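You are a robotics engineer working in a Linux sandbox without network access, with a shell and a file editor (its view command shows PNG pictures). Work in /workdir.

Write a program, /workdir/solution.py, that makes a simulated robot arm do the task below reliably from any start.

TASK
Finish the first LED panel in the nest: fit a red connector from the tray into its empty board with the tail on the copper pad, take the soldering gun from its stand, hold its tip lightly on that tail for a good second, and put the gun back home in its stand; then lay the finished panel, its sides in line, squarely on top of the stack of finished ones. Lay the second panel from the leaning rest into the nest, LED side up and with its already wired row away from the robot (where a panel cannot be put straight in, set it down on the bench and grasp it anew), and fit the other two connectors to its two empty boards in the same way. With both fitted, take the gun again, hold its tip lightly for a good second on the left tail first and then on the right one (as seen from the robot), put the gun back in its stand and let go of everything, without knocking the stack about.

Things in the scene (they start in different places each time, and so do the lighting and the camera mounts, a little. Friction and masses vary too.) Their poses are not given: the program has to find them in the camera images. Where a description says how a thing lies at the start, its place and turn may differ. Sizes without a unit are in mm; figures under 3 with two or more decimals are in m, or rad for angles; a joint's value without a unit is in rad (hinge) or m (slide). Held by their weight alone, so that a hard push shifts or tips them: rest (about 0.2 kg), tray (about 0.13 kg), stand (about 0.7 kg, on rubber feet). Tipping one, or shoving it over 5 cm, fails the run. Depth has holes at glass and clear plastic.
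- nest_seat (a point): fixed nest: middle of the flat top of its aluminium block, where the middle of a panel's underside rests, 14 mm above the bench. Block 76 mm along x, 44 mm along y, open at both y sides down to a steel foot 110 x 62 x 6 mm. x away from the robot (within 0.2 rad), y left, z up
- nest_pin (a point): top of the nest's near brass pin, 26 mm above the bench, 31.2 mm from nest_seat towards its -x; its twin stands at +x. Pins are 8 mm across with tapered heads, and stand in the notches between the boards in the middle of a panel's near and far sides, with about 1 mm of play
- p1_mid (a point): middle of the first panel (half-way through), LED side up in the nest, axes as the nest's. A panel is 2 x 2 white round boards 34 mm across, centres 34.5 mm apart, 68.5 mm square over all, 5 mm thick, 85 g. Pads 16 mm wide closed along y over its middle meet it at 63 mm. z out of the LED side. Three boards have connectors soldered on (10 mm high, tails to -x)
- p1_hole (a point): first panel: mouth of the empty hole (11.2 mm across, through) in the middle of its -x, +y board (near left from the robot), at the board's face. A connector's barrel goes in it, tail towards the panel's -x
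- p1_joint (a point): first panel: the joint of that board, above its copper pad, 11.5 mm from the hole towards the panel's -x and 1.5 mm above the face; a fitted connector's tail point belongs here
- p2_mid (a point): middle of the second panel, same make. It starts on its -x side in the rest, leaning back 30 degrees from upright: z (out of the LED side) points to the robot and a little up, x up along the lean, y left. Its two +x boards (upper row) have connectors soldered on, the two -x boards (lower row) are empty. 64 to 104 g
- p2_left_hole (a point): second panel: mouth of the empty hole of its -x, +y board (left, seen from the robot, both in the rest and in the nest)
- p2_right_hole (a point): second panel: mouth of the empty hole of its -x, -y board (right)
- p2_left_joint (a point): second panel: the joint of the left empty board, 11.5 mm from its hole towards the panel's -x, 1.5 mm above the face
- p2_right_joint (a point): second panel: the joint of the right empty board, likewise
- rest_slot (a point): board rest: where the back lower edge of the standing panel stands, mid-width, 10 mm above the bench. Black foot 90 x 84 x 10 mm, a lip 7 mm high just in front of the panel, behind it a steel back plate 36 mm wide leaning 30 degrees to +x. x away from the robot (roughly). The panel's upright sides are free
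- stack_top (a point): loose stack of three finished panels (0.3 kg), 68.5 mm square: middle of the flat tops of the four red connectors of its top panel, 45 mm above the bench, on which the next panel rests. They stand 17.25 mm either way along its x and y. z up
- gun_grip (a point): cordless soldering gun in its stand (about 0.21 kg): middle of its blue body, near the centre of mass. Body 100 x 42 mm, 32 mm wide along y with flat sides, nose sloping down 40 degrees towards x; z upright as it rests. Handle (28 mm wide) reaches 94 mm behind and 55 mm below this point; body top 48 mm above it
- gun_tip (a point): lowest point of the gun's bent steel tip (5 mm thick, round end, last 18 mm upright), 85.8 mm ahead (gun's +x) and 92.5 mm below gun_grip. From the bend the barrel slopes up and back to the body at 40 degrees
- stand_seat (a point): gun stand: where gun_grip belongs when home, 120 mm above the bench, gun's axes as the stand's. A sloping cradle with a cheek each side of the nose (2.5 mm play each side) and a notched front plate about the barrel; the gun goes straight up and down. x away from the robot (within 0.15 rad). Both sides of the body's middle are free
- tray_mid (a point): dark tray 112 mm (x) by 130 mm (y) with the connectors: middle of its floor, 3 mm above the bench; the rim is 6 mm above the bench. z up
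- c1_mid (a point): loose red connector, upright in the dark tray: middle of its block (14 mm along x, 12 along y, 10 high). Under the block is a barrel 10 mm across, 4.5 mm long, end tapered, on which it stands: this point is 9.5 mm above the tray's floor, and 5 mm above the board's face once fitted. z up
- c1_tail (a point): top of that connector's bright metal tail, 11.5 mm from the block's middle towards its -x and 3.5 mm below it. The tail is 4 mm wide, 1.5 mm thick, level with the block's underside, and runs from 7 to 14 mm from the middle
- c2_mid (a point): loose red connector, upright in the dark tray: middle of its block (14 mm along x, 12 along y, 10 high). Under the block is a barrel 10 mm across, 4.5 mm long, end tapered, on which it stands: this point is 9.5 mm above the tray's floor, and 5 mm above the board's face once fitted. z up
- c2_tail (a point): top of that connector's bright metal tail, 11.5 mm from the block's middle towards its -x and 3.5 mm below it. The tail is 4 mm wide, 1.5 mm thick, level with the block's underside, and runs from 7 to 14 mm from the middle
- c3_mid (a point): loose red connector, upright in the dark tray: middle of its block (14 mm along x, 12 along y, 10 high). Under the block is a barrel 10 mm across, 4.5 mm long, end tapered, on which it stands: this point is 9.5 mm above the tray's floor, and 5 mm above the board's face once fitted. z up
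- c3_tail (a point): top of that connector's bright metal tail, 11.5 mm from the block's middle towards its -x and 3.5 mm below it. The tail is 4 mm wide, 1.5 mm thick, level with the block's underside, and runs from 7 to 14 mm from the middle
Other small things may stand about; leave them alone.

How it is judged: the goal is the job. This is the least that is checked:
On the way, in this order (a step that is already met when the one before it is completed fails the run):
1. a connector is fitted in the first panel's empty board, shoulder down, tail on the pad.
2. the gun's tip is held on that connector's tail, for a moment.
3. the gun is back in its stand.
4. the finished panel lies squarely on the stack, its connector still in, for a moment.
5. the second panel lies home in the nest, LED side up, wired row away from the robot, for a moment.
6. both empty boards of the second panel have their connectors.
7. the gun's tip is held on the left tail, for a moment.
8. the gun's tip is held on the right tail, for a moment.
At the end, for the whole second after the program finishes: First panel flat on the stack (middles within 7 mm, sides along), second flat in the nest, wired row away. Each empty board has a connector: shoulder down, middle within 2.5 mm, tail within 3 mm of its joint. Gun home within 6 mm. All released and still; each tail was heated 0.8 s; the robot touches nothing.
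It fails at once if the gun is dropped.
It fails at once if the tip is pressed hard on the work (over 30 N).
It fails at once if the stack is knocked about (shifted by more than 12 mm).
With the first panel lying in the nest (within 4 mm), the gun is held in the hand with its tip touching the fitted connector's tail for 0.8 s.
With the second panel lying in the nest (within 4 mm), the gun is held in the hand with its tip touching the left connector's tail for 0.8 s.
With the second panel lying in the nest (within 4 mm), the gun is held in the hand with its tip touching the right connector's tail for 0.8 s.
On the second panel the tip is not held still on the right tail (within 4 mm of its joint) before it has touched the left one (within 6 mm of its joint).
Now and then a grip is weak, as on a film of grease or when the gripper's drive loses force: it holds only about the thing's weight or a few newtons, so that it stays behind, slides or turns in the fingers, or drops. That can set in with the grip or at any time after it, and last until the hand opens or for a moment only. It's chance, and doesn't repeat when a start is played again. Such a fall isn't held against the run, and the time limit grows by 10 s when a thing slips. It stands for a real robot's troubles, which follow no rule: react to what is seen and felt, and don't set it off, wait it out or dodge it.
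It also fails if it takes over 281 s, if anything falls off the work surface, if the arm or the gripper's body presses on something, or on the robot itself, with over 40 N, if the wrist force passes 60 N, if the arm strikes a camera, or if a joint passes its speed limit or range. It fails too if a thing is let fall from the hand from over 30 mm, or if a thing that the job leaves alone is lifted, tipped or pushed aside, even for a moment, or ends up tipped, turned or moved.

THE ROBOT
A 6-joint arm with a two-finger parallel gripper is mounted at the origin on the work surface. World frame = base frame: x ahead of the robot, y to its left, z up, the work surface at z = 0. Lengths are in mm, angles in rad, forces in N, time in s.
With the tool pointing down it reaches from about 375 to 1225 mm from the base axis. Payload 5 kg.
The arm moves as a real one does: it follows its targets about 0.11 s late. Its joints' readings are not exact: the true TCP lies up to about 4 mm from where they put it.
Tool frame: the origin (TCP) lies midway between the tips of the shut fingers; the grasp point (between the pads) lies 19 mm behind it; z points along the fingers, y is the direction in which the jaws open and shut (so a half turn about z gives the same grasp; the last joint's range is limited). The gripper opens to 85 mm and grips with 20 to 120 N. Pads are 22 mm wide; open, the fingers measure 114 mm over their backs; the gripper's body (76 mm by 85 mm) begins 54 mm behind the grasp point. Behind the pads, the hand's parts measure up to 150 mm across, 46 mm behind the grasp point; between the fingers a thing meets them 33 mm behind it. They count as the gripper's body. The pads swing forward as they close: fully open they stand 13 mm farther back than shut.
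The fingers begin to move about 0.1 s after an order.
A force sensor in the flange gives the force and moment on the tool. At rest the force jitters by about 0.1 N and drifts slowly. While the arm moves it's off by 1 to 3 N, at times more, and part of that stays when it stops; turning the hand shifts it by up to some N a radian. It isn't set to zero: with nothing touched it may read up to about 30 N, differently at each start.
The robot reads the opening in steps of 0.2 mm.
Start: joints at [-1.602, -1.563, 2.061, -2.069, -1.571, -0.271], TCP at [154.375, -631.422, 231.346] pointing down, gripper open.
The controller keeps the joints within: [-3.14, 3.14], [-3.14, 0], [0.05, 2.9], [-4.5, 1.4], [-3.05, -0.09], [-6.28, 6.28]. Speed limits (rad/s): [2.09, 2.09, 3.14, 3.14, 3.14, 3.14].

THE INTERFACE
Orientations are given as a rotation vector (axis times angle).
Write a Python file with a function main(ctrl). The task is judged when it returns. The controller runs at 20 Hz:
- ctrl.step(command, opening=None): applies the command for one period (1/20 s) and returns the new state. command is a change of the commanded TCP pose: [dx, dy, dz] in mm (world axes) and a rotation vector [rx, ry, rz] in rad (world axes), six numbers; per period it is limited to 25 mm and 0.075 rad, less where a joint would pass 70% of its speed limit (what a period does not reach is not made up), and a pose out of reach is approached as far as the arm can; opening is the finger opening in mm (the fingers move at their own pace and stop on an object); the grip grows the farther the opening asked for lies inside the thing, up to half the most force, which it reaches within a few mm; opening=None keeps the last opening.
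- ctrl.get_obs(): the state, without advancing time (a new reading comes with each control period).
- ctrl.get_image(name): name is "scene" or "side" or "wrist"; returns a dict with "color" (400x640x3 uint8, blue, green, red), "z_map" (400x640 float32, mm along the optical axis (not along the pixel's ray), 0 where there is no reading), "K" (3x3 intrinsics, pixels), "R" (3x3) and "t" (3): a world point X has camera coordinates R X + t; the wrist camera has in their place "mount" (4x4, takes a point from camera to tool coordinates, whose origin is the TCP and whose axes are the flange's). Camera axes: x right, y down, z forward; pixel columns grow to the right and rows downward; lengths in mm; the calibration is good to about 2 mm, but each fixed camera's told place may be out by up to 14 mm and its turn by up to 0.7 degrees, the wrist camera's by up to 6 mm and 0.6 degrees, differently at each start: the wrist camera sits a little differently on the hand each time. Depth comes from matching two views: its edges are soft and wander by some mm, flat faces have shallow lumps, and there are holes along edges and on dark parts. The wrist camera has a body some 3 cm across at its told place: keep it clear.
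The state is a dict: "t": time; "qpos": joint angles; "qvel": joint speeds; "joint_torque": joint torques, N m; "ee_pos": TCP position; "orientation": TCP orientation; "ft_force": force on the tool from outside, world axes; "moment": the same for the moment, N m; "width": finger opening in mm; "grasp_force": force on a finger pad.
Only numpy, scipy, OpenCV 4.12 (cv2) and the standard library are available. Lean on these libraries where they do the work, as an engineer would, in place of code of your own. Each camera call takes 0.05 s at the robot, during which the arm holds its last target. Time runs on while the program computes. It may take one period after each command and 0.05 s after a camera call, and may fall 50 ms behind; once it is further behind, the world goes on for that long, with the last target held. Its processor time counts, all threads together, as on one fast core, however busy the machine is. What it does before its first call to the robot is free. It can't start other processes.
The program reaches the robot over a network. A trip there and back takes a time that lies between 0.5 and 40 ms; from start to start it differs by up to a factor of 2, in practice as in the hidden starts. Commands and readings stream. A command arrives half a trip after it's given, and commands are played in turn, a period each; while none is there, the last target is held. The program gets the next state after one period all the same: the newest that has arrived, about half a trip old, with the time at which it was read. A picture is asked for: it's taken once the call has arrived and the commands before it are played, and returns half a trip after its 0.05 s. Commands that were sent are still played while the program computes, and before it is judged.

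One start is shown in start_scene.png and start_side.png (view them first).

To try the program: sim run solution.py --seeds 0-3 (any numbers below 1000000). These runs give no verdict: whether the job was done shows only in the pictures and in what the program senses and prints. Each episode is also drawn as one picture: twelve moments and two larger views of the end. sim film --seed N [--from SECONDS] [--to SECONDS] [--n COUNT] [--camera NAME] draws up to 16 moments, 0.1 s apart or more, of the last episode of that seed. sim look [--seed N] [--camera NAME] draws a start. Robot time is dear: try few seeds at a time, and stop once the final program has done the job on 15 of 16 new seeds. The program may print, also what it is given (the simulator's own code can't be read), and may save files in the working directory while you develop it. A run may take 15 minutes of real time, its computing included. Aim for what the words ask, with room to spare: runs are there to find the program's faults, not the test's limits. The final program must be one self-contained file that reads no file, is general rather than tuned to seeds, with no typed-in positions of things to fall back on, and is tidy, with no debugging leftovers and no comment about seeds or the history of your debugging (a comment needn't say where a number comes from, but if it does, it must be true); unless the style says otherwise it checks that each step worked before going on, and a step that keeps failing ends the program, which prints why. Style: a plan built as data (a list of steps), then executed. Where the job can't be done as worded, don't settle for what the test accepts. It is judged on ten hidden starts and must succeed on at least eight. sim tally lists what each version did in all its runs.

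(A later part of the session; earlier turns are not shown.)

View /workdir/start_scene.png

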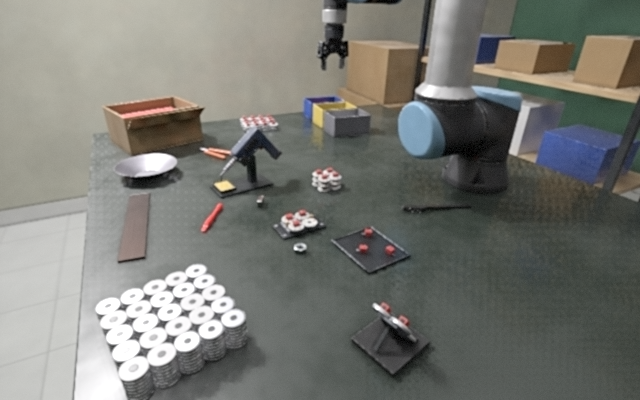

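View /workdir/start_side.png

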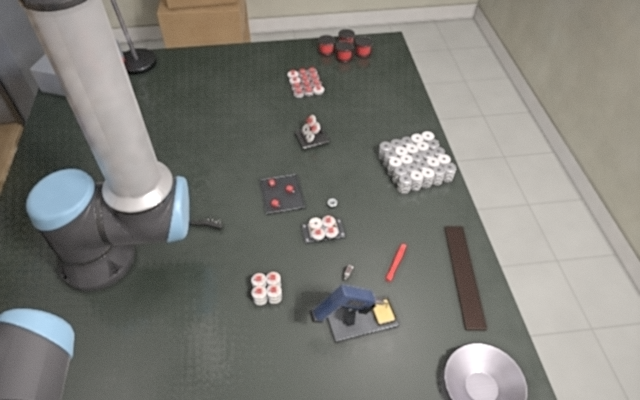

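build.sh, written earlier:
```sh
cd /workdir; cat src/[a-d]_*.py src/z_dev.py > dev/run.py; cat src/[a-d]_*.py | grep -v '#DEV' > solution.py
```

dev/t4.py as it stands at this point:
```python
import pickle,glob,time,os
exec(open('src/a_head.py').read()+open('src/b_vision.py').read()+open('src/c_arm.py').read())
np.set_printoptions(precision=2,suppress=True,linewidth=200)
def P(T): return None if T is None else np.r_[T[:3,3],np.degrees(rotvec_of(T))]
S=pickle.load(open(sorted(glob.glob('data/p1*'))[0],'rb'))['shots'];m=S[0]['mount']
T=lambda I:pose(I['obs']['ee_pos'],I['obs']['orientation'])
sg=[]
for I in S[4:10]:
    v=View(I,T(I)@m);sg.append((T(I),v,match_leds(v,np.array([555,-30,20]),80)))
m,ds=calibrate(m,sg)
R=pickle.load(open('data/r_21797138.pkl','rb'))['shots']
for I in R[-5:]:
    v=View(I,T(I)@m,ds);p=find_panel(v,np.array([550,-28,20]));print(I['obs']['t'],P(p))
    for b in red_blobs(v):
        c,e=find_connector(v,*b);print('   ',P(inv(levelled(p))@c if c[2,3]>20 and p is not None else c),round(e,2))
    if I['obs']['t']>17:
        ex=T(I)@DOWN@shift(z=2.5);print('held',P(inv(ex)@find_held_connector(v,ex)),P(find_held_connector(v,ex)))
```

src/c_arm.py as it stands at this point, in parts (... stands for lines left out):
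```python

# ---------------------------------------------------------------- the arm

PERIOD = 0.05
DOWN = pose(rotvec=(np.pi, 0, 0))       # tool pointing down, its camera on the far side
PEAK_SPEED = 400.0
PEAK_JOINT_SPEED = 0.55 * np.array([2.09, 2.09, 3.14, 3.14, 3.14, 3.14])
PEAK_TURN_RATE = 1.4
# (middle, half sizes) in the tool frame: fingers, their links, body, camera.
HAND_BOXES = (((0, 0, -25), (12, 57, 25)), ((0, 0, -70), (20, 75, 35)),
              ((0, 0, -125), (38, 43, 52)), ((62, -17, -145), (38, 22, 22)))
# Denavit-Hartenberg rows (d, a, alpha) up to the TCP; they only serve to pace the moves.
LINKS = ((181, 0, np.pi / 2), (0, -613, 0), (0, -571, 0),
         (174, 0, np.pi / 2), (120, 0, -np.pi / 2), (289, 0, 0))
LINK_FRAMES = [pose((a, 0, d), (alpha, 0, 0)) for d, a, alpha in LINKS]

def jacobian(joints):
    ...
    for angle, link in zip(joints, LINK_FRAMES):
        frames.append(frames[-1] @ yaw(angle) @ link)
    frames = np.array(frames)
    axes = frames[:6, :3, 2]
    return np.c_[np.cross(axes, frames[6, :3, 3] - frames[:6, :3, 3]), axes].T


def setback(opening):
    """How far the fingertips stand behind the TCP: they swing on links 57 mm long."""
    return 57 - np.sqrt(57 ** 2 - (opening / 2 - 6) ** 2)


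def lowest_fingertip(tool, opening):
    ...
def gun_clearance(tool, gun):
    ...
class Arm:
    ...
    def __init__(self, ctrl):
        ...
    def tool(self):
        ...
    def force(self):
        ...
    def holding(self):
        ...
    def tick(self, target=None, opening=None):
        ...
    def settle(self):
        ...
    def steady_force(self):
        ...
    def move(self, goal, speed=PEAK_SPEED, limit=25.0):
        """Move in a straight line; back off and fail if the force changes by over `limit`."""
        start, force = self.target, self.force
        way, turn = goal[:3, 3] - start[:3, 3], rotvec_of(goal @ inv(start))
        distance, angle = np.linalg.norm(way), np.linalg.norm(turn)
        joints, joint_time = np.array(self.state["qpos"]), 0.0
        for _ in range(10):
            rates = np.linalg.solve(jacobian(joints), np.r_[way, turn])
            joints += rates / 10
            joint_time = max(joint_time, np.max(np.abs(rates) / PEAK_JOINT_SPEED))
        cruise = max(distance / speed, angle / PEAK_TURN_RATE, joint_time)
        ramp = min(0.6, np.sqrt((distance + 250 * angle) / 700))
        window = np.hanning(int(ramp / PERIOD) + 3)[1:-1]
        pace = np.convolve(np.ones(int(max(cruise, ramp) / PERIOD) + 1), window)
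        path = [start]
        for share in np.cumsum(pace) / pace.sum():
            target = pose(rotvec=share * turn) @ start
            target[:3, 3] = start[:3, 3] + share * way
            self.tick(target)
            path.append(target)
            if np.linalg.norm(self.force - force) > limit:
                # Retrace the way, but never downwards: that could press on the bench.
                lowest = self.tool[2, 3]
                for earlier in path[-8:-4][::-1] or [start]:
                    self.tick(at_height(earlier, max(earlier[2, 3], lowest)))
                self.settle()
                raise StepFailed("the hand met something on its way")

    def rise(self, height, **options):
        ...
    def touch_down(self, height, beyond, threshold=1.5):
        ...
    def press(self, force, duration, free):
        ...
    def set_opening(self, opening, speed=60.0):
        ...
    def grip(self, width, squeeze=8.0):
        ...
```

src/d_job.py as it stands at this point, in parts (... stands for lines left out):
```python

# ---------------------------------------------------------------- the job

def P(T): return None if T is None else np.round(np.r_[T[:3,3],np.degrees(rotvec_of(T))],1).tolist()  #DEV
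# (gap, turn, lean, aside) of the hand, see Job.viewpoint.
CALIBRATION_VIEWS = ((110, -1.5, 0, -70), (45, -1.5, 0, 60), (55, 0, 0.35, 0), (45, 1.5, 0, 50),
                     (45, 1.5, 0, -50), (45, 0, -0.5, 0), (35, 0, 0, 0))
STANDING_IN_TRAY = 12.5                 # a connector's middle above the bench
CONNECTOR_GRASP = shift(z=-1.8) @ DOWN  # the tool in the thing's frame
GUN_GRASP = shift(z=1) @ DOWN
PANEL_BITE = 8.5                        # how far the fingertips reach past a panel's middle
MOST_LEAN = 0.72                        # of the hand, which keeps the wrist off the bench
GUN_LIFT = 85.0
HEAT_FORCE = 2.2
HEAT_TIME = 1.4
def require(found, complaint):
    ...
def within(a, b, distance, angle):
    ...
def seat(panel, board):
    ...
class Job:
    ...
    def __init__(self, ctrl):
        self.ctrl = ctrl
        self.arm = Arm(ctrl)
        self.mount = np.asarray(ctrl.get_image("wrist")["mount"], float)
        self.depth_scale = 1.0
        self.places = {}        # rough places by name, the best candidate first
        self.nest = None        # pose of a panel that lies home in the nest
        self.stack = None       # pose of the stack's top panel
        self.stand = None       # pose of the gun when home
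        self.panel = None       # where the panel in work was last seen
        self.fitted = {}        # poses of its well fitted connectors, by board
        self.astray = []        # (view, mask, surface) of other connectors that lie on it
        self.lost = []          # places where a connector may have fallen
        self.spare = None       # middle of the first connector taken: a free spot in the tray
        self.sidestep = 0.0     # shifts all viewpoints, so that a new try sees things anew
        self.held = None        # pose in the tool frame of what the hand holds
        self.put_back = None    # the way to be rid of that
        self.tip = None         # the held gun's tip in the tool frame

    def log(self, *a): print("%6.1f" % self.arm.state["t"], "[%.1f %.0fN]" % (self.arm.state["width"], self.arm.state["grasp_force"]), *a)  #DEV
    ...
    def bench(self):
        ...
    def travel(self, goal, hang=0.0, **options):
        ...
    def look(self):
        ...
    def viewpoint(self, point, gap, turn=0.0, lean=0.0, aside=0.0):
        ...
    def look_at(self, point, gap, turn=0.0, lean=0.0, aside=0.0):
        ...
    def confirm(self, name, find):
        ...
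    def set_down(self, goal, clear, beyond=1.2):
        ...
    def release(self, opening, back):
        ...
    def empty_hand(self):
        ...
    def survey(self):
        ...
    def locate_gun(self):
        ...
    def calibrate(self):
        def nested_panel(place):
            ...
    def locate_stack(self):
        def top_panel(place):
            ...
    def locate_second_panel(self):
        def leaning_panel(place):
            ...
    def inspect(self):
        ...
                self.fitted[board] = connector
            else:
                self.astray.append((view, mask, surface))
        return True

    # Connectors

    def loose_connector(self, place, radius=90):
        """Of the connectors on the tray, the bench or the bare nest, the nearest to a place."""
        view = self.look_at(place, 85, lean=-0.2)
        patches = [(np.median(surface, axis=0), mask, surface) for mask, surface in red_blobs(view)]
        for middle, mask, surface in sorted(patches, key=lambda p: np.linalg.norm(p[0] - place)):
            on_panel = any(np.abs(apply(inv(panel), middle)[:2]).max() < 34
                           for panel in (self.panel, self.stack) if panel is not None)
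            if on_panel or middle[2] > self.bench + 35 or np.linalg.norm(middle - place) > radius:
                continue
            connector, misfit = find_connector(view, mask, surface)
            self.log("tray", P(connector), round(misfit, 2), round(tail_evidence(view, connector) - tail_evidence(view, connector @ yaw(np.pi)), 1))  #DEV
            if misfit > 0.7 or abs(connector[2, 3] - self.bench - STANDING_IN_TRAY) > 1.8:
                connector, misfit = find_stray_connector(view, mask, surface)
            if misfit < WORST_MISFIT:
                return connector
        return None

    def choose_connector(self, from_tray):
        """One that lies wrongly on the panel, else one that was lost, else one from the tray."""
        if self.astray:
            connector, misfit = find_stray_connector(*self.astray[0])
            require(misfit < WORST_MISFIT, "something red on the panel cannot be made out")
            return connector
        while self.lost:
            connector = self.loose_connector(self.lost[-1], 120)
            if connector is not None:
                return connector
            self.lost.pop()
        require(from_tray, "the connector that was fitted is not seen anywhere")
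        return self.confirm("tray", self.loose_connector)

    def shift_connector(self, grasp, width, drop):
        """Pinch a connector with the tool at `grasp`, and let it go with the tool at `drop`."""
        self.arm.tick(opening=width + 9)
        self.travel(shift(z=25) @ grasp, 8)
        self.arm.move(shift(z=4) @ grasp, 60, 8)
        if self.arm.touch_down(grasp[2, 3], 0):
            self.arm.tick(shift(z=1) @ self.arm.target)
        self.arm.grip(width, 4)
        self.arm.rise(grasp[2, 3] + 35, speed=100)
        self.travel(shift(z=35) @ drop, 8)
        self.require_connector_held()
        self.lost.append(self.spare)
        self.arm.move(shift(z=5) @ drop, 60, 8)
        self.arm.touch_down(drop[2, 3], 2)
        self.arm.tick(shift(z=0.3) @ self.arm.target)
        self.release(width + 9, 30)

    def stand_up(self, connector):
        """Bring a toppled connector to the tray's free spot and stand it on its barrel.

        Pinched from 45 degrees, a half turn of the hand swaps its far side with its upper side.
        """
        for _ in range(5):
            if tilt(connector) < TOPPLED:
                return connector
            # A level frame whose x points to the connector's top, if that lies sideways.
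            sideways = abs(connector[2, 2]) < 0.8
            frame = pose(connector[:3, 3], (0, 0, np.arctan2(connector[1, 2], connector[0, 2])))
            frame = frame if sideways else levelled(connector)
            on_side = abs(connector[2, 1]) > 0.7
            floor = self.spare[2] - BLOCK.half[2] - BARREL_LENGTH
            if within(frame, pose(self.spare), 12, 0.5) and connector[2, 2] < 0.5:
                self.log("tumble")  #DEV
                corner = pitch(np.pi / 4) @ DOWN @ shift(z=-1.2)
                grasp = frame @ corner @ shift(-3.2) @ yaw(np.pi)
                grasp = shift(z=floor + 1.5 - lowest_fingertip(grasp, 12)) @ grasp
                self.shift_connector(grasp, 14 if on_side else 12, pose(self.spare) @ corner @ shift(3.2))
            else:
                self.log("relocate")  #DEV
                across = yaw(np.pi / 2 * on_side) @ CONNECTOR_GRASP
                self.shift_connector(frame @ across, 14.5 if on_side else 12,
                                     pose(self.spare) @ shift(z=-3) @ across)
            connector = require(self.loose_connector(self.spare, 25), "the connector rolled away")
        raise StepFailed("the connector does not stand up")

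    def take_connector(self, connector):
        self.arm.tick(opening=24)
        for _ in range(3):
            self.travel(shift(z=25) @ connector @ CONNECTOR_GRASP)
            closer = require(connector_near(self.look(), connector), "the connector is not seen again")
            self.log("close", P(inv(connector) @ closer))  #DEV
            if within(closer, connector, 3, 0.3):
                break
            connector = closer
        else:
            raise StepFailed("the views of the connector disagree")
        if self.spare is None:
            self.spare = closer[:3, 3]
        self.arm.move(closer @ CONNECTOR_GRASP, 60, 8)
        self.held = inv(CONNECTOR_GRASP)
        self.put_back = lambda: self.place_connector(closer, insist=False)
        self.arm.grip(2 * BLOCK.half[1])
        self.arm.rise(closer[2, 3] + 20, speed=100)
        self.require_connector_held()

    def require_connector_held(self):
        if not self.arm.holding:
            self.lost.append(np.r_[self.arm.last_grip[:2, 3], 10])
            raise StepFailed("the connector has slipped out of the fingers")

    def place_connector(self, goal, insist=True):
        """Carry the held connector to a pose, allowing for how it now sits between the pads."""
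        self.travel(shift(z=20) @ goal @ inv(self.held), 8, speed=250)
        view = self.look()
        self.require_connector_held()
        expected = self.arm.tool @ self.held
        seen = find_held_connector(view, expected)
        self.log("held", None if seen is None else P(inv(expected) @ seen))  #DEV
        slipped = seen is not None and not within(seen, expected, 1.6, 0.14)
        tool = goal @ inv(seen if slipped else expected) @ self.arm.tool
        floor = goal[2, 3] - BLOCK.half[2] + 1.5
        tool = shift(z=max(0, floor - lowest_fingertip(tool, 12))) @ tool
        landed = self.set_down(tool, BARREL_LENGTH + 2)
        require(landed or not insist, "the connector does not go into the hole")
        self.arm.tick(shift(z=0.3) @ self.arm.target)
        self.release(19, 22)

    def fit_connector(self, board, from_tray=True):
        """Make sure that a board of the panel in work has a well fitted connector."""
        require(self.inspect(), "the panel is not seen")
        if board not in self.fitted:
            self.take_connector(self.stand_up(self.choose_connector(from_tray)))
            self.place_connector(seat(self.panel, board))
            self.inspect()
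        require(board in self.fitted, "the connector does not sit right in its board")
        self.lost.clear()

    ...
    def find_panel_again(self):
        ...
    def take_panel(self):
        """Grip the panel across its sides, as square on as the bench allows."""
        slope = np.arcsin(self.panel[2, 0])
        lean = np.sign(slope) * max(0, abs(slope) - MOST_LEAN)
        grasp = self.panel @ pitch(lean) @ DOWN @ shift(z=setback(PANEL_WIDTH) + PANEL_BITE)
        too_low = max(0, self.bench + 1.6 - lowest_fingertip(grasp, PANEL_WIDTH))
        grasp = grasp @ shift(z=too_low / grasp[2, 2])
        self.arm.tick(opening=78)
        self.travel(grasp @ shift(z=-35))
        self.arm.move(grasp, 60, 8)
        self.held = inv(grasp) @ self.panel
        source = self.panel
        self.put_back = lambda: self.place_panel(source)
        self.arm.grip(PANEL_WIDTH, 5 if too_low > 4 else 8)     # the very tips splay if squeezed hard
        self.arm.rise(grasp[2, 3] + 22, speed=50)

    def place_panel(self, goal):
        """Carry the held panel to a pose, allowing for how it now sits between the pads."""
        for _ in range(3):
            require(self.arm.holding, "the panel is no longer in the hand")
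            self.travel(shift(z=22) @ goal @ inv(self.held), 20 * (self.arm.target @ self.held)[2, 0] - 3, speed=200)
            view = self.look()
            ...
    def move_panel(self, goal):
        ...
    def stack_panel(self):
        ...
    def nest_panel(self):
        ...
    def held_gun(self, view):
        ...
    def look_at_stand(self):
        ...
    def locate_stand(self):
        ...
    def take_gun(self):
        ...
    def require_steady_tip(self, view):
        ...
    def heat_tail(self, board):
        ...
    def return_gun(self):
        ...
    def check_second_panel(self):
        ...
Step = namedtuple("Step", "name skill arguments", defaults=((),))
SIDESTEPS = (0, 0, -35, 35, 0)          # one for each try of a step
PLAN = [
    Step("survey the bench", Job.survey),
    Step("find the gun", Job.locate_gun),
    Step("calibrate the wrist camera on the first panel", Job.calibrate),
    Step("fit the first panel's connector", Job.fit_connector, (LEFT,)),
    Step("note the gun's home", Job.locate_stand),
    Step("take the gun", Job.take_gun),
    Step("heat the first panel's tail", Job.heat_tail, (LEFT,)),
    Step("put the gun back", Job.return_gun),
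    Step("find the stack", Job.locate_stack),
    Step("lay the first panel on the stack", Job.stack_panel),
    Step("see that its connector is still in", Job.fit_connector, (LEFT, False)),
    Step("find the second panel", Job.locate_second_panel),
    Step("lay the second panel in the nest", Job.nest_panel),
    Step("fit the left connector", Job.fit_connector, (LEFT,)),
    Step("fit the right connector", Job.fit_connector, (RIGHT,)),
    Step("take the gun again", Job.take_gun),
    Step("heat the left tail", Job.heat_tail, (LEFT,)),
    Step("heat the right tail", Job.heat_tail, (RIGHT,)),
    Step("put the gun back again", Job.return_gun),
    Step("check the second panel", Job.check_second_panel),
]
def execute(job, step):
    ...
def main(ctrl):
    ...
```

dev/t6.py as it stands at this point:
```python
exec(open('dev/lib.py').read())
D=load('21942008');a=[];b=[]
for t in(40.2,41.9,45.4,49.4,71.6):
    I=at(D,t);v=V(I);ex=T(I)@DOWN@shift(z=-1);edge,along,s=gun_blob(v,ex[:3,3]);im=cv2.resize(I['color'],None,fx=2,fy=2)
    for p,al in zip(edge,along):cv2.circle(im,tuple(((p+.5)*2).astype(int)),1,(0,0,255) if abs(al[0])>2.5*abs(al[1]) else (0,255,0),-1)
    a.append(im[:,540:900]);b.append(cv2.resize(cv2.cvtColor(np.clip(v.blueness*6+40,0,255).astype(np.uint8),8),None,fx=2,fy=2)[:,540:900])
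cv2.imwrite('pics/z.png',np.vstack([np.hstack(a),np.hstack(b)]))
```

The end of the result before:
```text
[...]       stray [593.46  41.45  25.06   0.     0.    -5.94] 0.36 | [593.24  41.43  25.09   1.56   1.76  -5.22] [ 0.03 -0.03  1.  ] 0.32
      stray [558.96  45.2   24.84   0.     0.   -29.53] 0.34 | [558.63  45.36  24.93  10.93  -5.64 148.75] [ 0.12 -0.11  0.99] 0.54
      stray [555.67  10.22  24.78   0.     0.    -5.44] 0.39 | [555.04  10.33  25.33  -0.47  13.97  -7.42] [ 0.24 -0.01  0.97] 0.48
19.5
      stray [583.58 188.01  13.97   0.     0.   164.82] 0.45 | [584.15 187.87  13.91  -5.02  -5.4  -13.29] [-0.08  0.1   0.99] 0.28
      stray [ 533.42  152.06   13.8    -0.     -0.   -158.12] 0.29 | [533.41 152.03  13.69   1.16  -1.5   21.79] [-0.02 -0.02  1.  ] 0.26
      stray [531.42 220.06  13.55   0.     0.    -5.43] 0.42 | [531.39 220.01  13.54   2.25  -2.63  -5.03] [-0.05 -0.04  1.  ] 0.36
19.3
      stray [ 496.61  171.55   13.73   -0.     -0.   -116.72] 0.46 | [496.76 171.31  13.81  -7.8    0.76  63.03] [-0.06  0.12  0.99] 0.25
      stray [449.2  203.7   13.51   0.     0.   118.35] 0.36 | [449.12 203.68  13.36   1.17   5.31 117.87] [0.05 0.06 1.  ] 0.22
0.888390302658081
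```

```bash
cd /workdir; python3 - <<'E'
exec(open('dev/ed.py').read())
sub('src/c_arm.py',
(("        way, turn = goal[:3, 3] - start","        cruise = "),'''        way, turn = goal[:3, 3] - start[:3, 3], rotvec_of(goal @ inv(start))
        distance, angle = np.linalg.norm(way), np.linalg.norm(turn)
        joints, joint_time = follow(self.state["qpos"], way, turn)
        if abs(joints[5]) > MOST_WIND and angle > 1.5:      # turn the other way round
            turn, angle = turn * (1 - 2 * np.pi / angle), 2 * np.pi - angle
            joints, joint_time = follow(self.state["qpos"], way, turn)
'''),
("def setback(",'''def follow(joints, way, turn):
    """The joint angles after a straight move, and the least time their speeds allow for it."""
    time = 0.0
    for _ in range(12):
        rates = np.linalg.solve(jacobian(joints), np.r_[way, turn])
        joints = joints + rates / 12
        time = max(time, np.max(np.abs(rates) / PEAK_JOINT_SPEED))
    return joints, time


def setback('''),
("PEAK_TURN_RATE = 1.4\n","PEAK_TURN_RATE = 1.4\nMOST_WIND = 4.3                         # of the last joint\n"))
sub('src/d_job.py',
("def shift_connector(self, grasp, width, drop)","def shift_connector(self, grasp, drop)"),("width + 9","23"),("self.arm.grip(width, 4)","self.arm.grip(14, 6)"),
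(("            # A level frame whose x","            connector = require(self.loose_connector(self.spare"),'''            top = connector[:3, 2]
            if top[2] > 0.8:        # only leaning
                frame = connector if connector[0, 0] > 0 else connector @ yaw(np.pi)
            elif top[2] > -0.8:     # on a side: its top is to point away from the robot
                frame = pose(connector[:3, 3], (0, 0, np.arctan2(top[1], top[0])))
            else:                   # on its head
                frame = pose(connector[:3, 3], (0, 0, np.arctan(np.tan(heading(connector)))))
            if top[2] < 0.8 and within(frame, spot, 12, 0.5):
                self.log("tumble")  #DEV
                grasp = frame @ slanted @ shift(-3.2) @ yaw(np.pi)
                grasp = shift(z=floor + 1.5 - lowest_fingertip(grasp, 12)) @ grasp
                self.shift_connector(grasp, spot @ slanted @ shift(3.2))
            else:
                self.log("relocate")  #DEV
                self.shift_connector(frame @ CONNECTOR_GRASP,
                                     spot @ shift(z=-3 * (top[2] < 0.8)) @ CONNECTOR_GRASP)
'''),
('''        for _ in range(5):
            if tilt(connector) < TOPPLED:
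                return connector
''','''        spot = pose(self.spare)
        floor = self.spare[2] - BLOCK.half[2] - BARREL_LENGTH
        slanted = pitch(np.pi / 4) @ DOWN @ shift(z=-1.2)
        for _ in range(5):
'''),
('''"the connector rolled away")\n''','''"the connector rolled away")\n            if tilt(connector) < TOPPLED:\n                return connector\n'''),
("            self.take_connector(self.stand_up(self.choose_connector(from_tray)))\n",'''            connector = self.choose_connector(from_tray)
            self.take_connector(connector if tilt(connector) < TOPPLED else self.stand_up(connector))
'''),
("            if misfit > 0.7 or abs(connector[2, 3] - self.bench - STANDING_IN_TRAY) > 1.8:\n",'''            odd = misfit > 0.7 or abs(connector[2, 3] - self.bench - STANDING_IN_TRAY) > 1.8
            if odd and self.spare is not None:      # none is toppled before any was handled
'''),
('''        if self.astray:
''','''        if self.astray and self.spare is not None:
'''))
E
sh build.sh
cat dev/run.py dev/inj_common.py - > dev/injA.py <<'E'
PLAN[:] = [s for s in PLAN if 'second' not in s.name and 'left' not in s.name]
inject('place_panel',[drop(lambda s,g: at_height(shift(-125,-20)@s.nest@yaw(.6),20),80)])
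E
cat dev/run.py dev/inj_common.py - > dev/injB.py <<'E'
PLAN[:] = [s for s in PLAN if 'connector' not in s.name or 'left' in s.name]
inject('place_panel',[None, drop(lambda s,g: g@shift(0,38,16),80)])
inject('place_connector',[drop(lambda s,g: at_height(shift(-85,10)@g@yaw(1.)@pitch(.7),s.bench+22),24)])
E
(sim run dev/injA.py --seeds 6 > logs/iA.txt &  sim run dev/injB.py --seeds 13 > logs/iB.txt; wait); cut -c1-170 logs/iA.txt logs/iB.txt | grep -v -E "clearance|fitted \(-17.25, -17|==" | awk '!($1+0>0 && $1+0<35)'
```

```text
seed 6: stopped at 91.59 s: the arm or the gripper's body pressed on something with over 40 N (91.59 s, 1.13 s of it while the program computed)
  peaks (forces smoothed over 0.04 s; joint_speed as a share of its limit): {'wrist_N': 12.87, 'joint_speed': 0.54}
  printed:
      36.0 [19.1 0N] panel [563.3, -62.1, 16.9, -0.3, -0.2, -3.0]
      36.0 [19.1 0N]   fitted (-17.25, 17.25) [0.1, 0.0, 0.2, 0.0, 0.0, -0.8] 0.46
      40.2 [62.4 32N] INJECT
    44.3 s: lay the first panel on the stack, try 1: the panel is no longer in the hand
      46.6 [79.9 0N] panel None
      50.9 [79.9 0N] panel [436.7, -81.9, 2.7, -0.3, 0.0, 32.7]
      50.9 [79.9 0N]   fitted (-17.25, 17.25) [7.4, 1.1, 5.8, 0.0, 0.0, 3.2] 0.98
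      57.8 [61.5 25N] held [0.2, 0.1, -1.2, -0.4, -0.3, 0.5]
      60.6 [61.5 26N] set_down True -0.06
      62.7 [75.9 0N] panel [436.0, -192.9, 47.9, -0.3, -0.1, -2.3]
      62.7 [75.9 0N]   fitted (-17.25, 17.25) [-2.6, -0.1, 5.1, -0.0, -0.0, -178.4] 0.79
      62.7 [75.9 0N] placed [-0.4, -0.3, -0.1, 0.0, 0.0, -0.3]
      63.0 [75.9 0N] panel [435.9, -192.9, 47.9, -0.3, -0.1, -2.3]
      63.0 [75.9 0N]   fitted (-17.25, 17.25) [-2.6, -0.0, 5.1, -0.0, -0.0, -177.8] 0.8
          stray [416.8, -174.9, 60.5, 0.0, 0.0, 179.9] 0.8 | [415.7, -174.8, 58.4, 142.1, 1.8, -110.1] [-0.97 -0.02 -0.25] 0.61
      63.0 [75.9 0N] relocate
      78.6 [23.1 0N] tray [520.0, 149.2, 13.1, 0.0, 0.0, -5.6] 0.42 2.9
          misfit 0.6823971297778828
      80.4 [24.0 0N] close [1.7, 0.5, -1.3, 0.0, 0.0, 3.1]
      86.0 [8.9 59N] held [-2.1, -0.0, 0.5, -0.0, 45.1, 0.0]
    saved /workdir/data/r_22191111
    GRIPLOSS []
seed 6 drawn, picture: /workdir/pics/film_36_6.png
seed 13: ran (156.7 s, 0.65 s of it while the program computed)
  peaks (forces smoothed over 0.04 s; joint_speed as a share of its limit): {'wrist_N': 10.06, 'joint_speed': 0.53}
  printed:
      37.0 [75.9 0N] rest [560.7, 338.3, 41.4, 3.7, -58.1, 7.1]
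      38.0 [75.9 0N] panel [560.8, 338.1, 41.1, 3.7, -58.1, 7.1]
      42.4 [61.3 63N] INJECT
    47.1 s: lay the second panel in the nest, try 1: the panel is no longer in the hand
      49.5 [79.9 0N] panel None
      55.5 [79.9 0N] panel [580.3, 70.0, 11.6, -14.7, 0.3, -5.8]
      61.3 [61.3 11N] held [-0.1, -0.0, -1.3, 0.2, 0.4, 0.0]
      65.5 [61.3 12N] set_down True -0.16
      67.7 [75.9 0N] panel [574.2, 25.4, 17.2, -0.2, -0.2, -5.5]
      67.7 [75.9 0N] placed [-0.1, -0.3, 0.0, 0.0, 0.0, 0.1]
      67.8 [75.9 0N] panel [574.1, 25.4, 17.2, -0.2, -0.3, -5.5]
      69.4 [75.9 0N] tray [533.1, 151.8, 13.1, -0.0, -0.0, -159.4] 0.46 4.6
      72.9 [24.0 0N] close [0.2, -0.4, 0.4, 0.0, 0.0, 1.7]
      75.5 [9.3 59N] INJECT
    82.6 s: fit the left connector, try 1: the connector has slipped out of the fingers
      83.7 [24.0 0N] panel [574.2, 25.4, 17.2, -0.5, -0.4, -5.5]
      85.4 [24.0 0N] tray [480.2, 62.4, 10.1, -0.0, -0.0, -130.9] 0.65 4.0
          stray [480.2, 62.4, 10.1, -0.0, -0.0, -130.9] 0.65 | [481.3, 63.4, 8.1, -42.5, 86.7, 32.8] [ 0.67  0.74 -0.08] 0.29
      85.4 [24.0 0N] relocate
      99.5 [23.1 0N] tray [531.7, 151.7, 13.2, 0.0, 0.0, 175.7] 0.67 4.0
          misfit 0.6921136862030572
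     103.3 [24.0 0N] close [0.9, -0.1, -0.5, -0.0, -0.0, -173.6]
          misfit 0.6517984497899673
     106.3 [24.0 0N] close [2.0, 0.5, -0.0, -0.0, -0.0, -177.8]
          misfit 0.8534542493276058
     109.5 [24.0 0N] close [2.0, 0.5, 0.1, 0.0, 0.0, 178.8]
    109.5 s: fit the left connector, try 2: the views of the connector disagree
     112.9 [24.0 0N] panel [574.3, 25.5, 17.3, -0.2, -0.3, -5.5]
     114.6 [24.0 0N] tray [531.9, 151.9, 13.4, -0.0, -0.0, -177.3] 0.66 4.0
          misfit 0.7563922160730255
     118.4 [24.0 0N] close [0.7, 0.2, -1.0, -0.0, -0.0, -179.9]
          misfit 0.676204597742546
     121.6 [24.0 0N] close [1.7, 0.6, 0.4, -0.0, -0.0, -178.5]
          misfit 0.8247448536701998
     124.8 [24.0 0N] close [2.0, 0.5, -0.1, 0.0, 0.0, 179.4]
    124.8 s: fit the left connector, try 3: the views of the connector disagree
     128.2 [24.0 0N] panel [574.0, 25.2, 17.0, -0.4, -0.3, -5.5]
     129.9 [24.0 0N] tray [531.6, 152.0, 13.0, 0.0, 0.0, 179.3] 0.64 4.0
          misfit 0.7751179788764136
     133.7 [24.0 0N] close [0.8, 0.3, -0.2, -0.0, -0.0, -176.6]
          misfit 0.6728643863972897
     136.8 [24.0 0N] close [2.0, 0.5, -0.2, -0.0, -0.0, -178.9]
          misfit 0.8228422271122762
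     140.0 [24.0 0N] close [1.9, 0.4, -0.2, -0.0, -0.0, -179.5]
    140.0 s: fit the left connector, try 4: the views of the connector disagree
     143.3 [24.0 0N] panel [574.1, 25.4, 17.1, -0.3, -0.2, -5.5]
     145.1 [24.0 0N] tray [531.8, 151.7, 13.0, 0.0, 0.0, 173.8] 0.66 4.0
          misfit 0.7530847673013306
     148.8 [24.0 0N] close [1.0, -0.1, -0.2, -0.0, -0.0, -173.5]
          misfit 0.60803502339668
     151.9 [24.0 0N] close [2.0, 0.5, -0.1, -0.0, -0.0, -177.2]
          misfit 0.7946790572787755
     155.1 [24.0 0N] close [2.0, 0.6, 0.0, 0.0, 0.0, 179.4]
    155.1 s: fit the left connector, try 5: the views of the connector disagree
    Stopped: could not fit the left connector.
    saved /workdir/data/r_22201613
    GRIPLOSS [(94.4, 3.7)]
seed 13 drawn, picture: /workdir/pics/film_37_13.png
```

```bash
cd /workdir; cat > dev/t14.py <<'E'
exec(open('dev/lib.py').read())
ims=[]
for f,ts,p in(('22191111',(63,),[416,-175,58]),('22191111',(78.6,80.4),[520,149,13]),('22201613',(85.4,),[481,63,8]),('22201613',(99.5,103.3,106.3,114.6),[532,152,13])):
  D=load(f)
  for t in ts:
    I=at(D,t);v=V(I);x,y=(v.project(p)-40).astype(int);ims.append(cv2.resize(I['color'][y:y+80,x:x+80],(400,400),interpolation=2))
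    for b in red_blobs(v):
        if np.linalg.norm(np.median(b[1],0)-p)<15:find_stray_connector(v,*b)
cv2.imwrite('pics/z.png',np.vstack([np.hstack(ims[:4]),np.hstack(ims[4:])]))
print(load('22191111')['log'][-1]['qpos'])
E
python3 dev/t14.py
```

View /workdir/pics/z.png

```text
      stray [ 416.79 -174.9    60.45    0.      0.    179.87] 0.8 | [ 415.71 -174.78   58.38  142.09    1.81 -110.12] [-0.97 -0.02 -0.25] 0.61
      stray [519.96 149.21  13.12   0.     0.    -5.57] 0.42 | [ 520.12  149.31    9.1    -8.48 -178.3    -7.69] [-0.02  0.09 -1.  ] 0.25
      stray [521.69 149.57  11.82   0.     0.    -2.42] 0.68 | [ 519.62  149.34    8.95   -7.83 -162.25    2.17] [-0.3  -0.01 -0.95] 0.58
      stray [ 480.19   62.38   10.14   -0.     -0.   -130.94] 0.65 | [481.34  63.41   8.11 -42.5   86.67  32.82] [ 0.67  0.74 -0.08] 0.29
      stray [531.72 151.68  13.17   0.     0.   175.7 ] 0.67 | [533.11 151.6   11.2    4.24  96.57  -3.7 ] [ 0.99 -0.09 -0.12] 0.42
      stray [530.85 151.81  12.66   0.     0.     2.1 ] 0.69 | [532.76 151.93  10.96  -0.91  87.25   1.45] [1.   0.03 0.05] 0.4
      stray [ 532.83  152.35   12.65   -0.     -0.   -175.69] 0.65 | [532.93 152.15  10.79  -0.18  88.26   1.96] [1.   0.02 0.03] 0.3
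      stray [ 531.87  151.85   13.36   -0.     -0.   -177.32] 0.66 | [533.08 151.84  11.31   2.07  97.44  -0.46] [ 0.99 -0.03 -0.13] 0.33
[-1.27 -1.53  2.9  -3.23 -0.85 -1.12]
```

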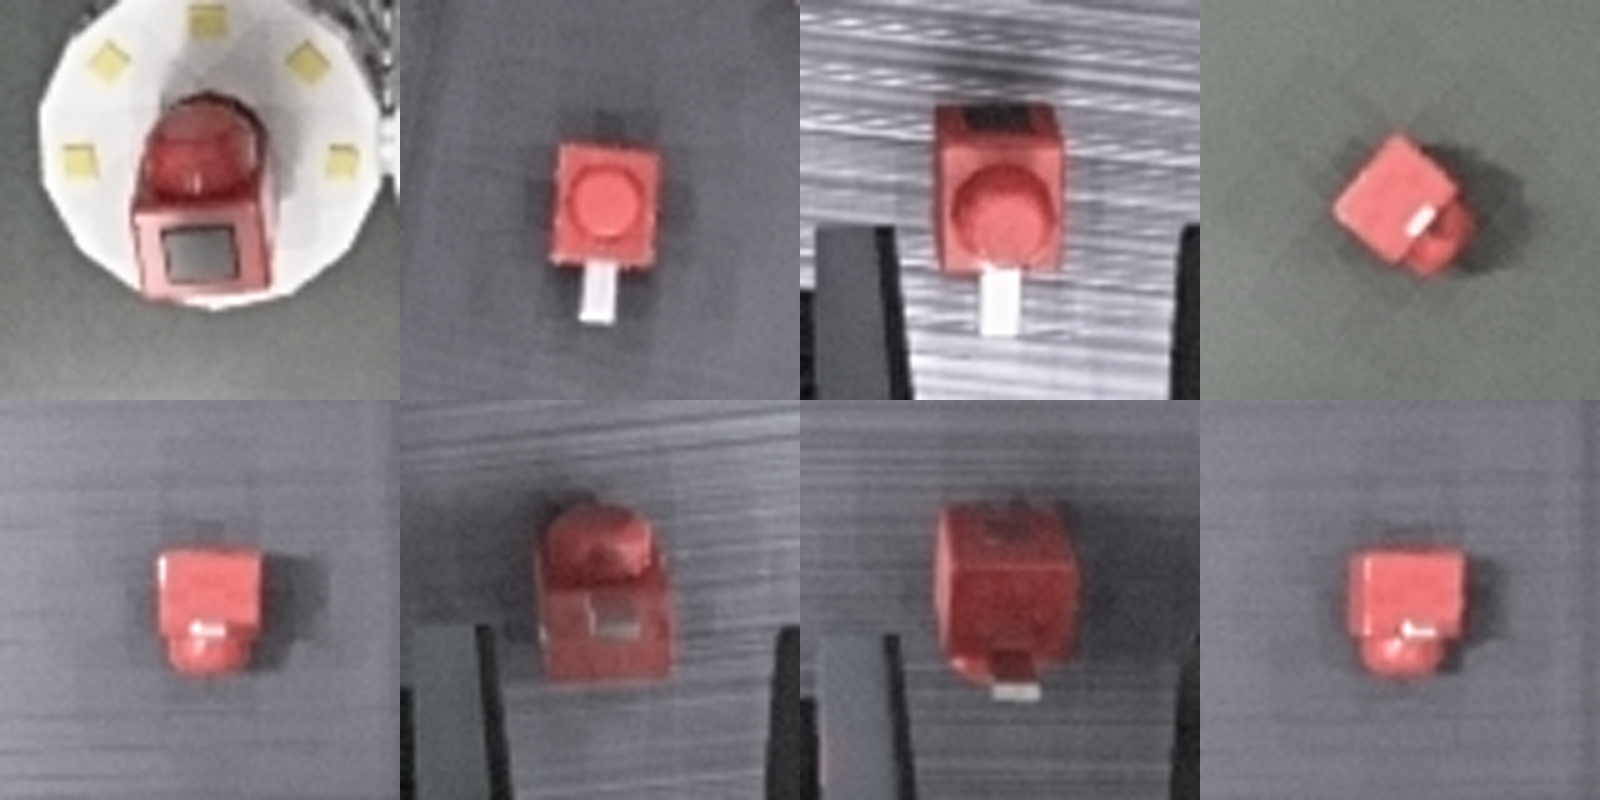

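```bash
cd /workdir; python3 - <<'E'
import glob,pickle,numpy as np
np.set_printoptions(precision=2,suppress=True)
for f in sorted(glob.glob('data/r_*/log.pkl')):
    q=np.array([o['qpos'] for o in pickle.load(open(f,'rb'))]);print(f,q.min(0),q.max(0))
L=pickle.load(open('data/r_22191111/log.pkl','rb'))
for o in L[-110::12]:print(o['qpos'],o['ee_pos'])
E
```

```text
data/r_21942008/log.pkl [-1.6  -1.94  2.   -3.3  -1.7  -1.91] [ 0.05 -1.37  2.75 -1.99 -1.31  2.91]
data/r_21947280/log.pkl [-1.6  -1.96  2.06 -3.49 -2.01 -1.97] [ 0.51 -1.12  2.8  -2.   -1.28  1.22]
data/r_21989869/log.pkl [-1.6  -1.94  2.06 -3.66 -1.77 -1.96] [ 0.35 -1.11  2.77 -1.99 -1.3   1.91]
data/r_21989972/log.pkl [-1.6  -1.96  2.04 -3.51 -1.94 -2.01] [ 0.34 -1.1   2.79 -2.   -1.26  1.2 ]
data/r_21991063/log.pkl [-1.6  -1.93  2.   -3.62 -1.76 -2.42] [ 0.34 -1.09  2.75 -1.99 -1.31  2.91]
data/r_21994487/log.pkl [-1.6  -1.87  2.05 -3.64 -1.77 -2.81] [ 0.37 -1.1   2.72 -1.99 -1.29  1.75]
data/r_22054666/log.pkl [-1.6  -1.92  2.06 -3.31 -1.69 -2.4 ] [ 0.03 -1.35  2.76 -1.98 -1.33  2.72]
data/r_22056756/log.pkl [-1.6  -1.9   2.06 -3.53 -1.86 -1.84] [ 0.37 -1.08  2.75 -1.99 -1.34  1.32]
data/r_22058041/log.pkl [-1.6  -1.95  1.98 -3.59 -1.79 -1.95] [ 0.4  -1.09  2.79 -2.   -1.28  2.26]
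data/r_22068509/log.pkl [-1.6  -1.91  2.06 -3.55 -1.92 -2.  ] [ 0.36 -1.11  2.75 -1.98 -1.32  2.22]
data/r_22111567/log.pkl [-1.6  -1.95  2.   -3.22 -1.72 -2.02] [-0.14 -1.36  2.76 -1.99 -1.26  1.19]
data/r_22111967/log.pkl [-1.6  -1.88  2.06 -3.31 -1.69 -1.86] [ 0.03 -1.35  2.76 -1.98 -1.33  2.72]
data/r_22133570/log.pkl [-1.6  -1.9   2.06 -3.67 -1.83 -1.86] [ 0.41 -1.11  2.76 -1.98 -1.33  1.31]
data/r_22136543/log.pkl [-1.6  -1.95  2.   -3.22 -1.72 -2.16] [-0.05 -1.36  2.76 -1.99 -1.26  1.19]
data/r_22191111/log.pkl [-1.6  -1.95  2.   -3.23 -1.72 -2.16] [-0.05 -1.36  2.9  -1.99 -0.85  2.33]
data/r_22201613/log.pkl [-1.6  -2.01  2.06 -3.67 -2.08 -3.17] [ 0.41 -1.11  2.76 -1.74 -1.33  3.05]
[-0.79 -1.7   2.54 -2.41 -1.57 -0.75] [ 419.41 -174.99   73.58]
[-0.98 -1.79  2.72 -2.71 -1.31 -0.91] [ 420.86 -175.21   69.84]
[-1.28 -1.66  2.9  -3.11 -0.85 -1.13] [ 439.77 -190.85   77.72]
[-1.28 -1.65  2.9  -3.11 -0.85 -1.13] [ 440.22 -191.17   78.16]
[-1.28 -1.64  2.9  -3.12 -0.85 -1.13] [ 440.67 -191.78   76.27]
[-1.27 -1.62  2.9  -3.15 -0.85 -1.13] [ 441.46 -192.45   73.08]
[-1.27 -1.59  2.9  -3.17 -0.85 -1.12] [ 442.22 -193.09   69.84]
[-1.27 -1.57  2.9  -3.2  -0.85 -1.12] [ 442.99 -193.83   66.57]
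[-1.27 -1.55  2.9  -3.22 -0.85 -1.12] [ 443.83 -194.98   63.65]
[-1.27 -1.54  2.9  -3.23 -0.85 -1.12] [ 444.2  -195.49   62.31]
```

```bash
cd /workdir; python3 - <<'E'
import glob,pickle,numpy as np
print([round(max(o['qpos'][2] for o in pickle.load(open(f,'rb')) if o['t']>18).item(),2) for f in sorted(glob.glob('data/r_*/log.pkl'))])
exec(open('dev/ed.py').read())
sub('src/c_arm.py',("        cruise = ",'''        if joints[2] > max(MOST_FOLD, self.state["qpos"][2]):
            raise StepFailed("the arm would fold too close to itself")
        cruise = '''),("MOST_WIND = 4.3 ","MOST_FOLD = 2.8                         # of the elbow\nMOST_WIND = 4.3 "))
sub('src/d_job.py',("(55, 0, 0.35, 0)","(50, 0, 0.5, 0)"),("(45, 0, -0.5, 0)","(45, 0, -0.3, 0)"),
("def loose_connector(self, place, radius=90):","def loose_connector(self, place, radius=90, handled=False):"),
(("            odd = misfit","                connector, misfit = find_stray"),'''            odd = misfit > 0.6 or abs(connector[2, 3] - self.bench - STANDING_IN_TRAY) > 1.8
            if handled or (odd and self.spare is not None):
'''),("self.lost[-1], 120)","self.lost[-1], 120, handled=True)"),("require(self.loose_connector(self.spare, 25), ","require(self.loose_connector(self.spare, 25, handled=True),\n                                "),
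(("                self.shift_connector(frame @ CONNECTOR_GRASP","            connector = require(self.loose"),'''                # One that lies on a side is pinched between top and barrel, clear of its tail.
                across = yaw(np.pi / 2 if abs(top[2]) < 0.8 else 0) @ CONNECTOR_GRASP
                self.shift_connector(frame @ across, spot @ shift(z=-3 if top[2] < 0.8 else 0) @ across)
'''),
('''        slipped = seen is not None and not within(seen, expected, 1.6, 0.14)
''','''        askew = seen is not None and not within(seen, expected, 12, 0.4)
        require(not (askew and insist), "the connector sits askew in the fingers")
        slipped = seen is not None and not askew and not within(seen, expected, 1.6, 0.14)
'''),
("        self.release(19, 22)\n","        self.release(19, 22)\n        self.lost.append(goal[:3, 3])\n"),
("places where a connector may have fallen","places where a handled connector may lie"),
)
E
sh build.sh
cat dev/run.py dev/inj_common.py - > dev/injA.py <<'E'
PLAN[:] = [s for s in PLAN if 'second' not in s.name and 'left' not in s.name]
inject('place_panel',[drop(lambda s,g: at_height(shift(-125,-20)@s.nest@yaw(.6),20),80)])
E
cat dev/run.py dev/inj_common.py - > dev/injB.py <<'E'
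PLAN[:] = PLAN[:4]
inject('place_connector',[drop(lambda s,g: at_height(shift(-85,10)@g@yaw(1.)@pose(rotvec=(.6,0,0)),s.bench+24),30)])
E
(sim run dev/injA.py --seeds 6 > logs/iA.txt &  sim run dev/injB.py --seeds 12 > logs/iB.txt; wait); cut -c1-170 logs/iA.txt logs/iB.txt | grep -v -E "clearance|fitted \(-17.25, -17|=="
```

```text
[2.52, 2.75, 2.67, 2.62, 2.64, 2.63, 2.55, 2.69, 2.71, 2.67, 2.62, 2.59, 2.74, 2.62, 2.9, 2.74]
seed 6: ran (250.39 s, 7.32 s of it while the program computed)
  peaks (forces smoothed over 0.04 s; joint_speed as a share of its limit): {'wrist_N': 10.16, 'joint_speed': 0.54}
  printed:
       2.6 [85.5 0N] gun [588.4, -349.3, 129.0, 0.1, -0.2, -0.2]
      16.9 [85.5 0N] mount [79.3, -20.3, -137.9, -14.2, -13.8, 89.3] 1.0087 [20, 20, 20, 20, 20, 20, 20] [563.3, -62.2, 17.2, 0.0, 0.0, -3.0]
      17.0 [85.5 0N] panel [563.2, -62.2, 17.2, -0.2, -0.3, -3.0]
      18.8 [85.5 0N] tray [511.9, 149.8, 13.7, 0.0, 0.0, 120.8] 0.32 4.3
      21.8 [24.0 0N] close [0.5, 0.1, -0.4, 0.0, 0.0, -1.4]
      27.2 [9.3 59N] held [0.5, -0.0, -0.0, 0.0, -0.3, -0.0]
      29.7 [9.3 59N] set_down True 0.42
      31.7 [19.1 0N] panel [563.3, -62.2, 17.2, -0.3, -0.2, -3.0]
      31.7 [19.1 0N]   fitted (-17.25, 17.25) [0.1, -0.1, 0.4, 0.0, 0.0, -0.8] 0.39
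      33.7 [19.1 0N] stack [436.4, -192.6, 33.2, 0.0, 0.0, -2.0]
      35.7 [19.1 0N] panel [563.2, -62.2, 17.2, -0.2, -0.2, -3.0]
      35.7 [19.1 0N]   fitted (-17.25, 17.25) [0.0, -0.1, 0.1, 0.0, 0.0, -0.8] 0.41
      39.8 [60.4 57N] INJECT
    43.9 s: lay the first panel on the stack, try 1: the panel is no longer in the hand
      46.2 [79.9 0N] panel None
      50.5 [79.9 0N] panel [436.7, -81.9, 2.9, -0.3, -0.1, 32.0]
      57.3 [61.5 23N] held [0.4, -0.0, -1.2, -0.4, -0.3, 0.3]
      60.1 [61.5 23N] set_down True 0.03
      62.2 [75.9 0N] panel [435.8, -192.8, 48.2, -0.3, -0.2, -2.1]
      62.2 [75.9 0N] placed [-0.6, -0.2, -0.1, 0.0, 0.0, -0.1]
      62.3 [75.9 0N] panel [435.8, -192.8, 48.2, -0.2, -0.3, -2.2]
      63.8 [75.9 0N] tray [388.7, -59.2, 7.9, 0.0, 0.0, 68.4] 0.75 0.2
          stray [388.7, -59.2, 7.9, 0.0, 0.0, 68.4] 0.75 | [387.8, -59.0, 6.8, 56.1, -86.4, -80.3] [-0.94  0.35 -0.03] 0.38
      63.8 [75.9 0N] relocate
      80.6 [23.1 0N] tray [513.6, 149.3, 11.0, 0.0, 0.0, -89.0] 0.79 0.1
          stray [513.6, 149.3, 11.0, 0.0, 0.0, -89.0] 0.79 | [513.6, 149.6, 9.0, 10.0, 99.3, 12.5] [ 0.99  0.05 -0.17] 0.36
      80.6 [23.1 0N] tumble
      98.4 [23.1 0N] tray [512.2, 149.8, 13.5, 0.0, 0.0, 89.3] 0.56 5.1
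          stray [512.2, 149.8, 13.5, 0.0, 0.0, 89.3] 0.56 | [512.1, 149.7, 10.2, 118.3, -118.9, 0.0] [-0.15 -0.15 -0.98] 0.3
      98.4 [23.1 0N] relocate
     112.0 [23.1 0N] tray [512.1, 149.8, 13.6, 0.0, 0.0, -0.0] 0.5 4.4
          stray [512.1, 149.8, 13.6, 0.0, 0.0, -0.0] 0.5 | [512.1, 149.7, 10.2, 0.7, -171.5, 12.3] [-0.14 -0.14 -0.98] 0.28
     112.0 [23.1 0N] tumble
     128.1 [23.1 0N] tray [527.6, 150.0, 13.2, 0.0, 0.0, 0.3] 0.46 3.5
          stray [527.6, 150.0, 13.2, 0.0, 0.0, 0.3] 0.46 | [527.9, 149.8, 9.2, -0.0, -179.5, 9.6] [-0.   -0.11 -0.99] 0.25
     128.1 [23.1 0N] relocate
    134.7 s: see that its connector is still in, try 1: the connector has slipped out of the fingers
     136.9 [8.0 0N] panel [435.8, -192.8, 48.2, -0.3, -0.1, -2.2]
     138.8 [8.0 0N] tray [527.7, 149.6, 13.2, 0.0, 0.0, 179.7] 0.51 0.4
          stray [527.7, 149.6, 13.2, 0.0, 0.0, 179.7] 0.51 | [527.5, 149.7, 8.7, -0.3, -174.8, -8.6] [-0.09  0.1  -0.99] 0.27
     138.8 [8.0 0N] relocate
     151.0 [23.1 0N] tray [511.7, 149.8, 13.1, 0.0, 0.0, 179.7] 0.52 0.4
          stray [511.7, 149.8, 13.1, 0.0, 0.0, 179.7] 0.52 | [511.5, 149.7, 8.8, -0.9, -174.6, 8.7] [-0.09 -0.1  -0.99] 0.28
     151.0 [23.1 0N] tumble
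     167.0 [23.1 0N] tray [497.1, 149.5, 12.9, 0.0, 0.0, 1.0] 0.5 0.1
          stray [497.1, 149.5, 12.9, 0.0, 0.0, 1.0] 0.5 | [496.8, 149.3, 8.9, -1.6, 179.0, -7.3] [ 0.02 -0.08 -1.  ] 0.32
     167.0 [23.1 0N] relocate
     179.2 [23.1 0N] tray [511.6, 149.6, 13.2, 0.0, 0.0, 179.7] 0.51 0.4
          stray [511.6, 149.6, 13.2, 0.0, 0.0, 179.7] 0.51 | [511.8, 149.4, 8.8, 1.0, 175.7, -7.0] [ 0.07 -0.08 -0.99] 0.35
     179.2 [23.1 0N] tumble
     196.7 [23.1 0N] tray [512.3, 149.8, 12.8, 0.0, 0.0, -0.3] 0.69 4.0
          stray [512.3, 149.8, 12.8, 0.0, 0.0, -0.3] 0.69 | [511.3, 149.7, 10.9, 136.2, -1.3, -115.9] [-0.99 -0.01 -0.16] 0.4
     196.7 [23.1 0N] relocate
     212.6 [23.1 0N] tray [512.3, 149.3, 13.3, -0.0, -0.0, -178.1] 0.7 4.0
          stray [512.3, 149.3, 13.3, -0.0, -0.0, -178.1] 0.7 | [513.4, 149.2, 11.3, -2.1, 98.9, -0.2] [ 0.99  0.02 -0.15] 0.42
    212.6 s: see that its connector is still in, try 2: the connector does not stand up
     215.0 [23.1 0N] panel [435.9, -192.8, 48.4, -0.5, -0.3, -2.1]
     217.0 [23.1 0N] tray [512.4, 149.2, 13.4, -0.0, -0.0, -175.0] 0.63 4.0
          stray [512.4, 149.2, 13.4, -0.0, -0.0, -175.0] 0.63 | [513.5, 149.2, 11.3, -0.9, 99.0, 0.0] [ 0.99  0.01 -0.16] 0.29
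     217.0 [23.1 0N] tumble
     233.6 [23.1 0N] tray [512.9, 149.9, 14.0, -0.0, -0.0, -179.4] 0.39 6.2
          stray [512.9, 149.9, 14.0, -0.0, -0.0, -179.4] 0.39 | [512.7, 149.9, 13.9, -0.0, 7.5, -0.1] [ 0.13 -0.    0.99] 0.25
     237.9 [24.0 0N] close [0.7, -0.3, -0.3, 0.0, 0.0, -0.2]
     244.2 [9.3 59N] held [0.3, 0.0, -0.1, 0.0, -1.1, 0.0]
     246.8 [9.3 59N] set_down True 0.5
     248.6 [19.1 0N] panel [435.9, -192.8, 48.4, -0.4, -0.2, -2.1]
     248.6 [19.1 0N]   fitted (-17.25, 17.25) [-0.2, -0.0, 0.2, 0.0, 0.0, 1.2] 0.34
    Job done after 248.6 s.
    saved /workdir/data/r_22268756
    GRIPLOSS [(88.2, 13.7), (133.9, 6.6)]
seed 6 drawn, picture: /workdir/pics/film_38_6.png
1 run
seed 12: ran (80.54 s, 1.88 s of it while the program computed)
  peaks (forces smoothed over 0.04 s; joint_speed as a share of its limit): {'wrist_N': 3.51, 'joint_speed': 0.52}
  printed:
       2.7 [85.5 0N] gun [574.3, -299.0, 124.9, 0.5, -0.6, 5.5]
      16.8 [85.5 0N] mount [77.4, -18.6, -138.4, -14.4, -13.8, 89.0] 0.9966 [20, 19, 20, 20, 20, 20, 20] [530.6, -19.6, 17.2, 0.0, 0.0, -7.5]
      16.9 [85.5 0N] panel [530.6, -19.6, 17.2, -0.3, -0.1, -7.5]
      18.8 [85.5 0N] tray [496.5, 204.7, 13.7, 0.0, 0.0, 100.7] 0.39 2.1
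      21.6 [24.0 0N] close [0.5, 0.2, -0.2, 0.0, 0.0, -1.6]
      24.1 [9.3 59N] INJECT
    29.6 s: fit the first panel's connector, try 1: the connector has slipped out of the fingers
      30.8 [30.0 0N] panel [530.6, -19.6, 17.1, -0.3, -0.2, -7.4]
      32.5 [30.0 0N] tray [416.7, 16.0, 7.8, 0.0, 0.0, 62.8] 0.77 0.4
          stray [416.7, 16.0, 7.8, 0.0, 0.0, 62.8] 0.77 | [416.4, 16.2, 6.8, 62.4, -94.6, -88.6] [-0.87  0.48 -0.12] 0.37
      32.5 [30.0 0N] relocate
      49.7 [23.1 0N] tray [498.2, 204.1, 11.1, -0.0, -0.0, -91.3] 0.78 0.3
          stray [498.2, 204.1, 11.1, -0.0, -0.0, -91.3] 0.78 | [498.3, 203.9, 9.3, -12.3, 98.0, -10.8] [ 0.99 -0.   -0.15] 0.34
      49.7 [23.1 0N] tumble
      66.5 [23.1 0N] tray [496.9, 204.8, 13.8, 0.0, 0.0, 90.0] 0.54 3.2
          stray [496.9, 204.8, 13.8, 0.0, 0.0, 90.0] 0.54 | [497.1, 204.8, 13.8, -11.4, -1.2, 90.0] [-0.14  0.11  0.98] 0.29
      69.6 [24.0 0N] close [0.8, 0.3, -0.2, 0.0, 0.0, -0.8]
      74.7 [9.3 59N] held [0.4, 0.0, -0.2, 0.0, -1.0, -0.0]
      77.0 [9.3 59N] set_down True 0.67
      79.0 [19.1 0N] panel [530.6, -19.6, 17.2, -0.2, -0.2, -7.4]
      79.0 [19.1 0N]   fitted (-17.25, 17.25) [-0.3, 0.3, -0.0, 0.0, 0.0, -0.0] 0.36
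    Job done after 79.0 s.
    saved /workdir/data/r_22232893
    GRIPLOSS []
seed 12 drawn, picture: /workdir/pics/film_39_12.png
1 run
```

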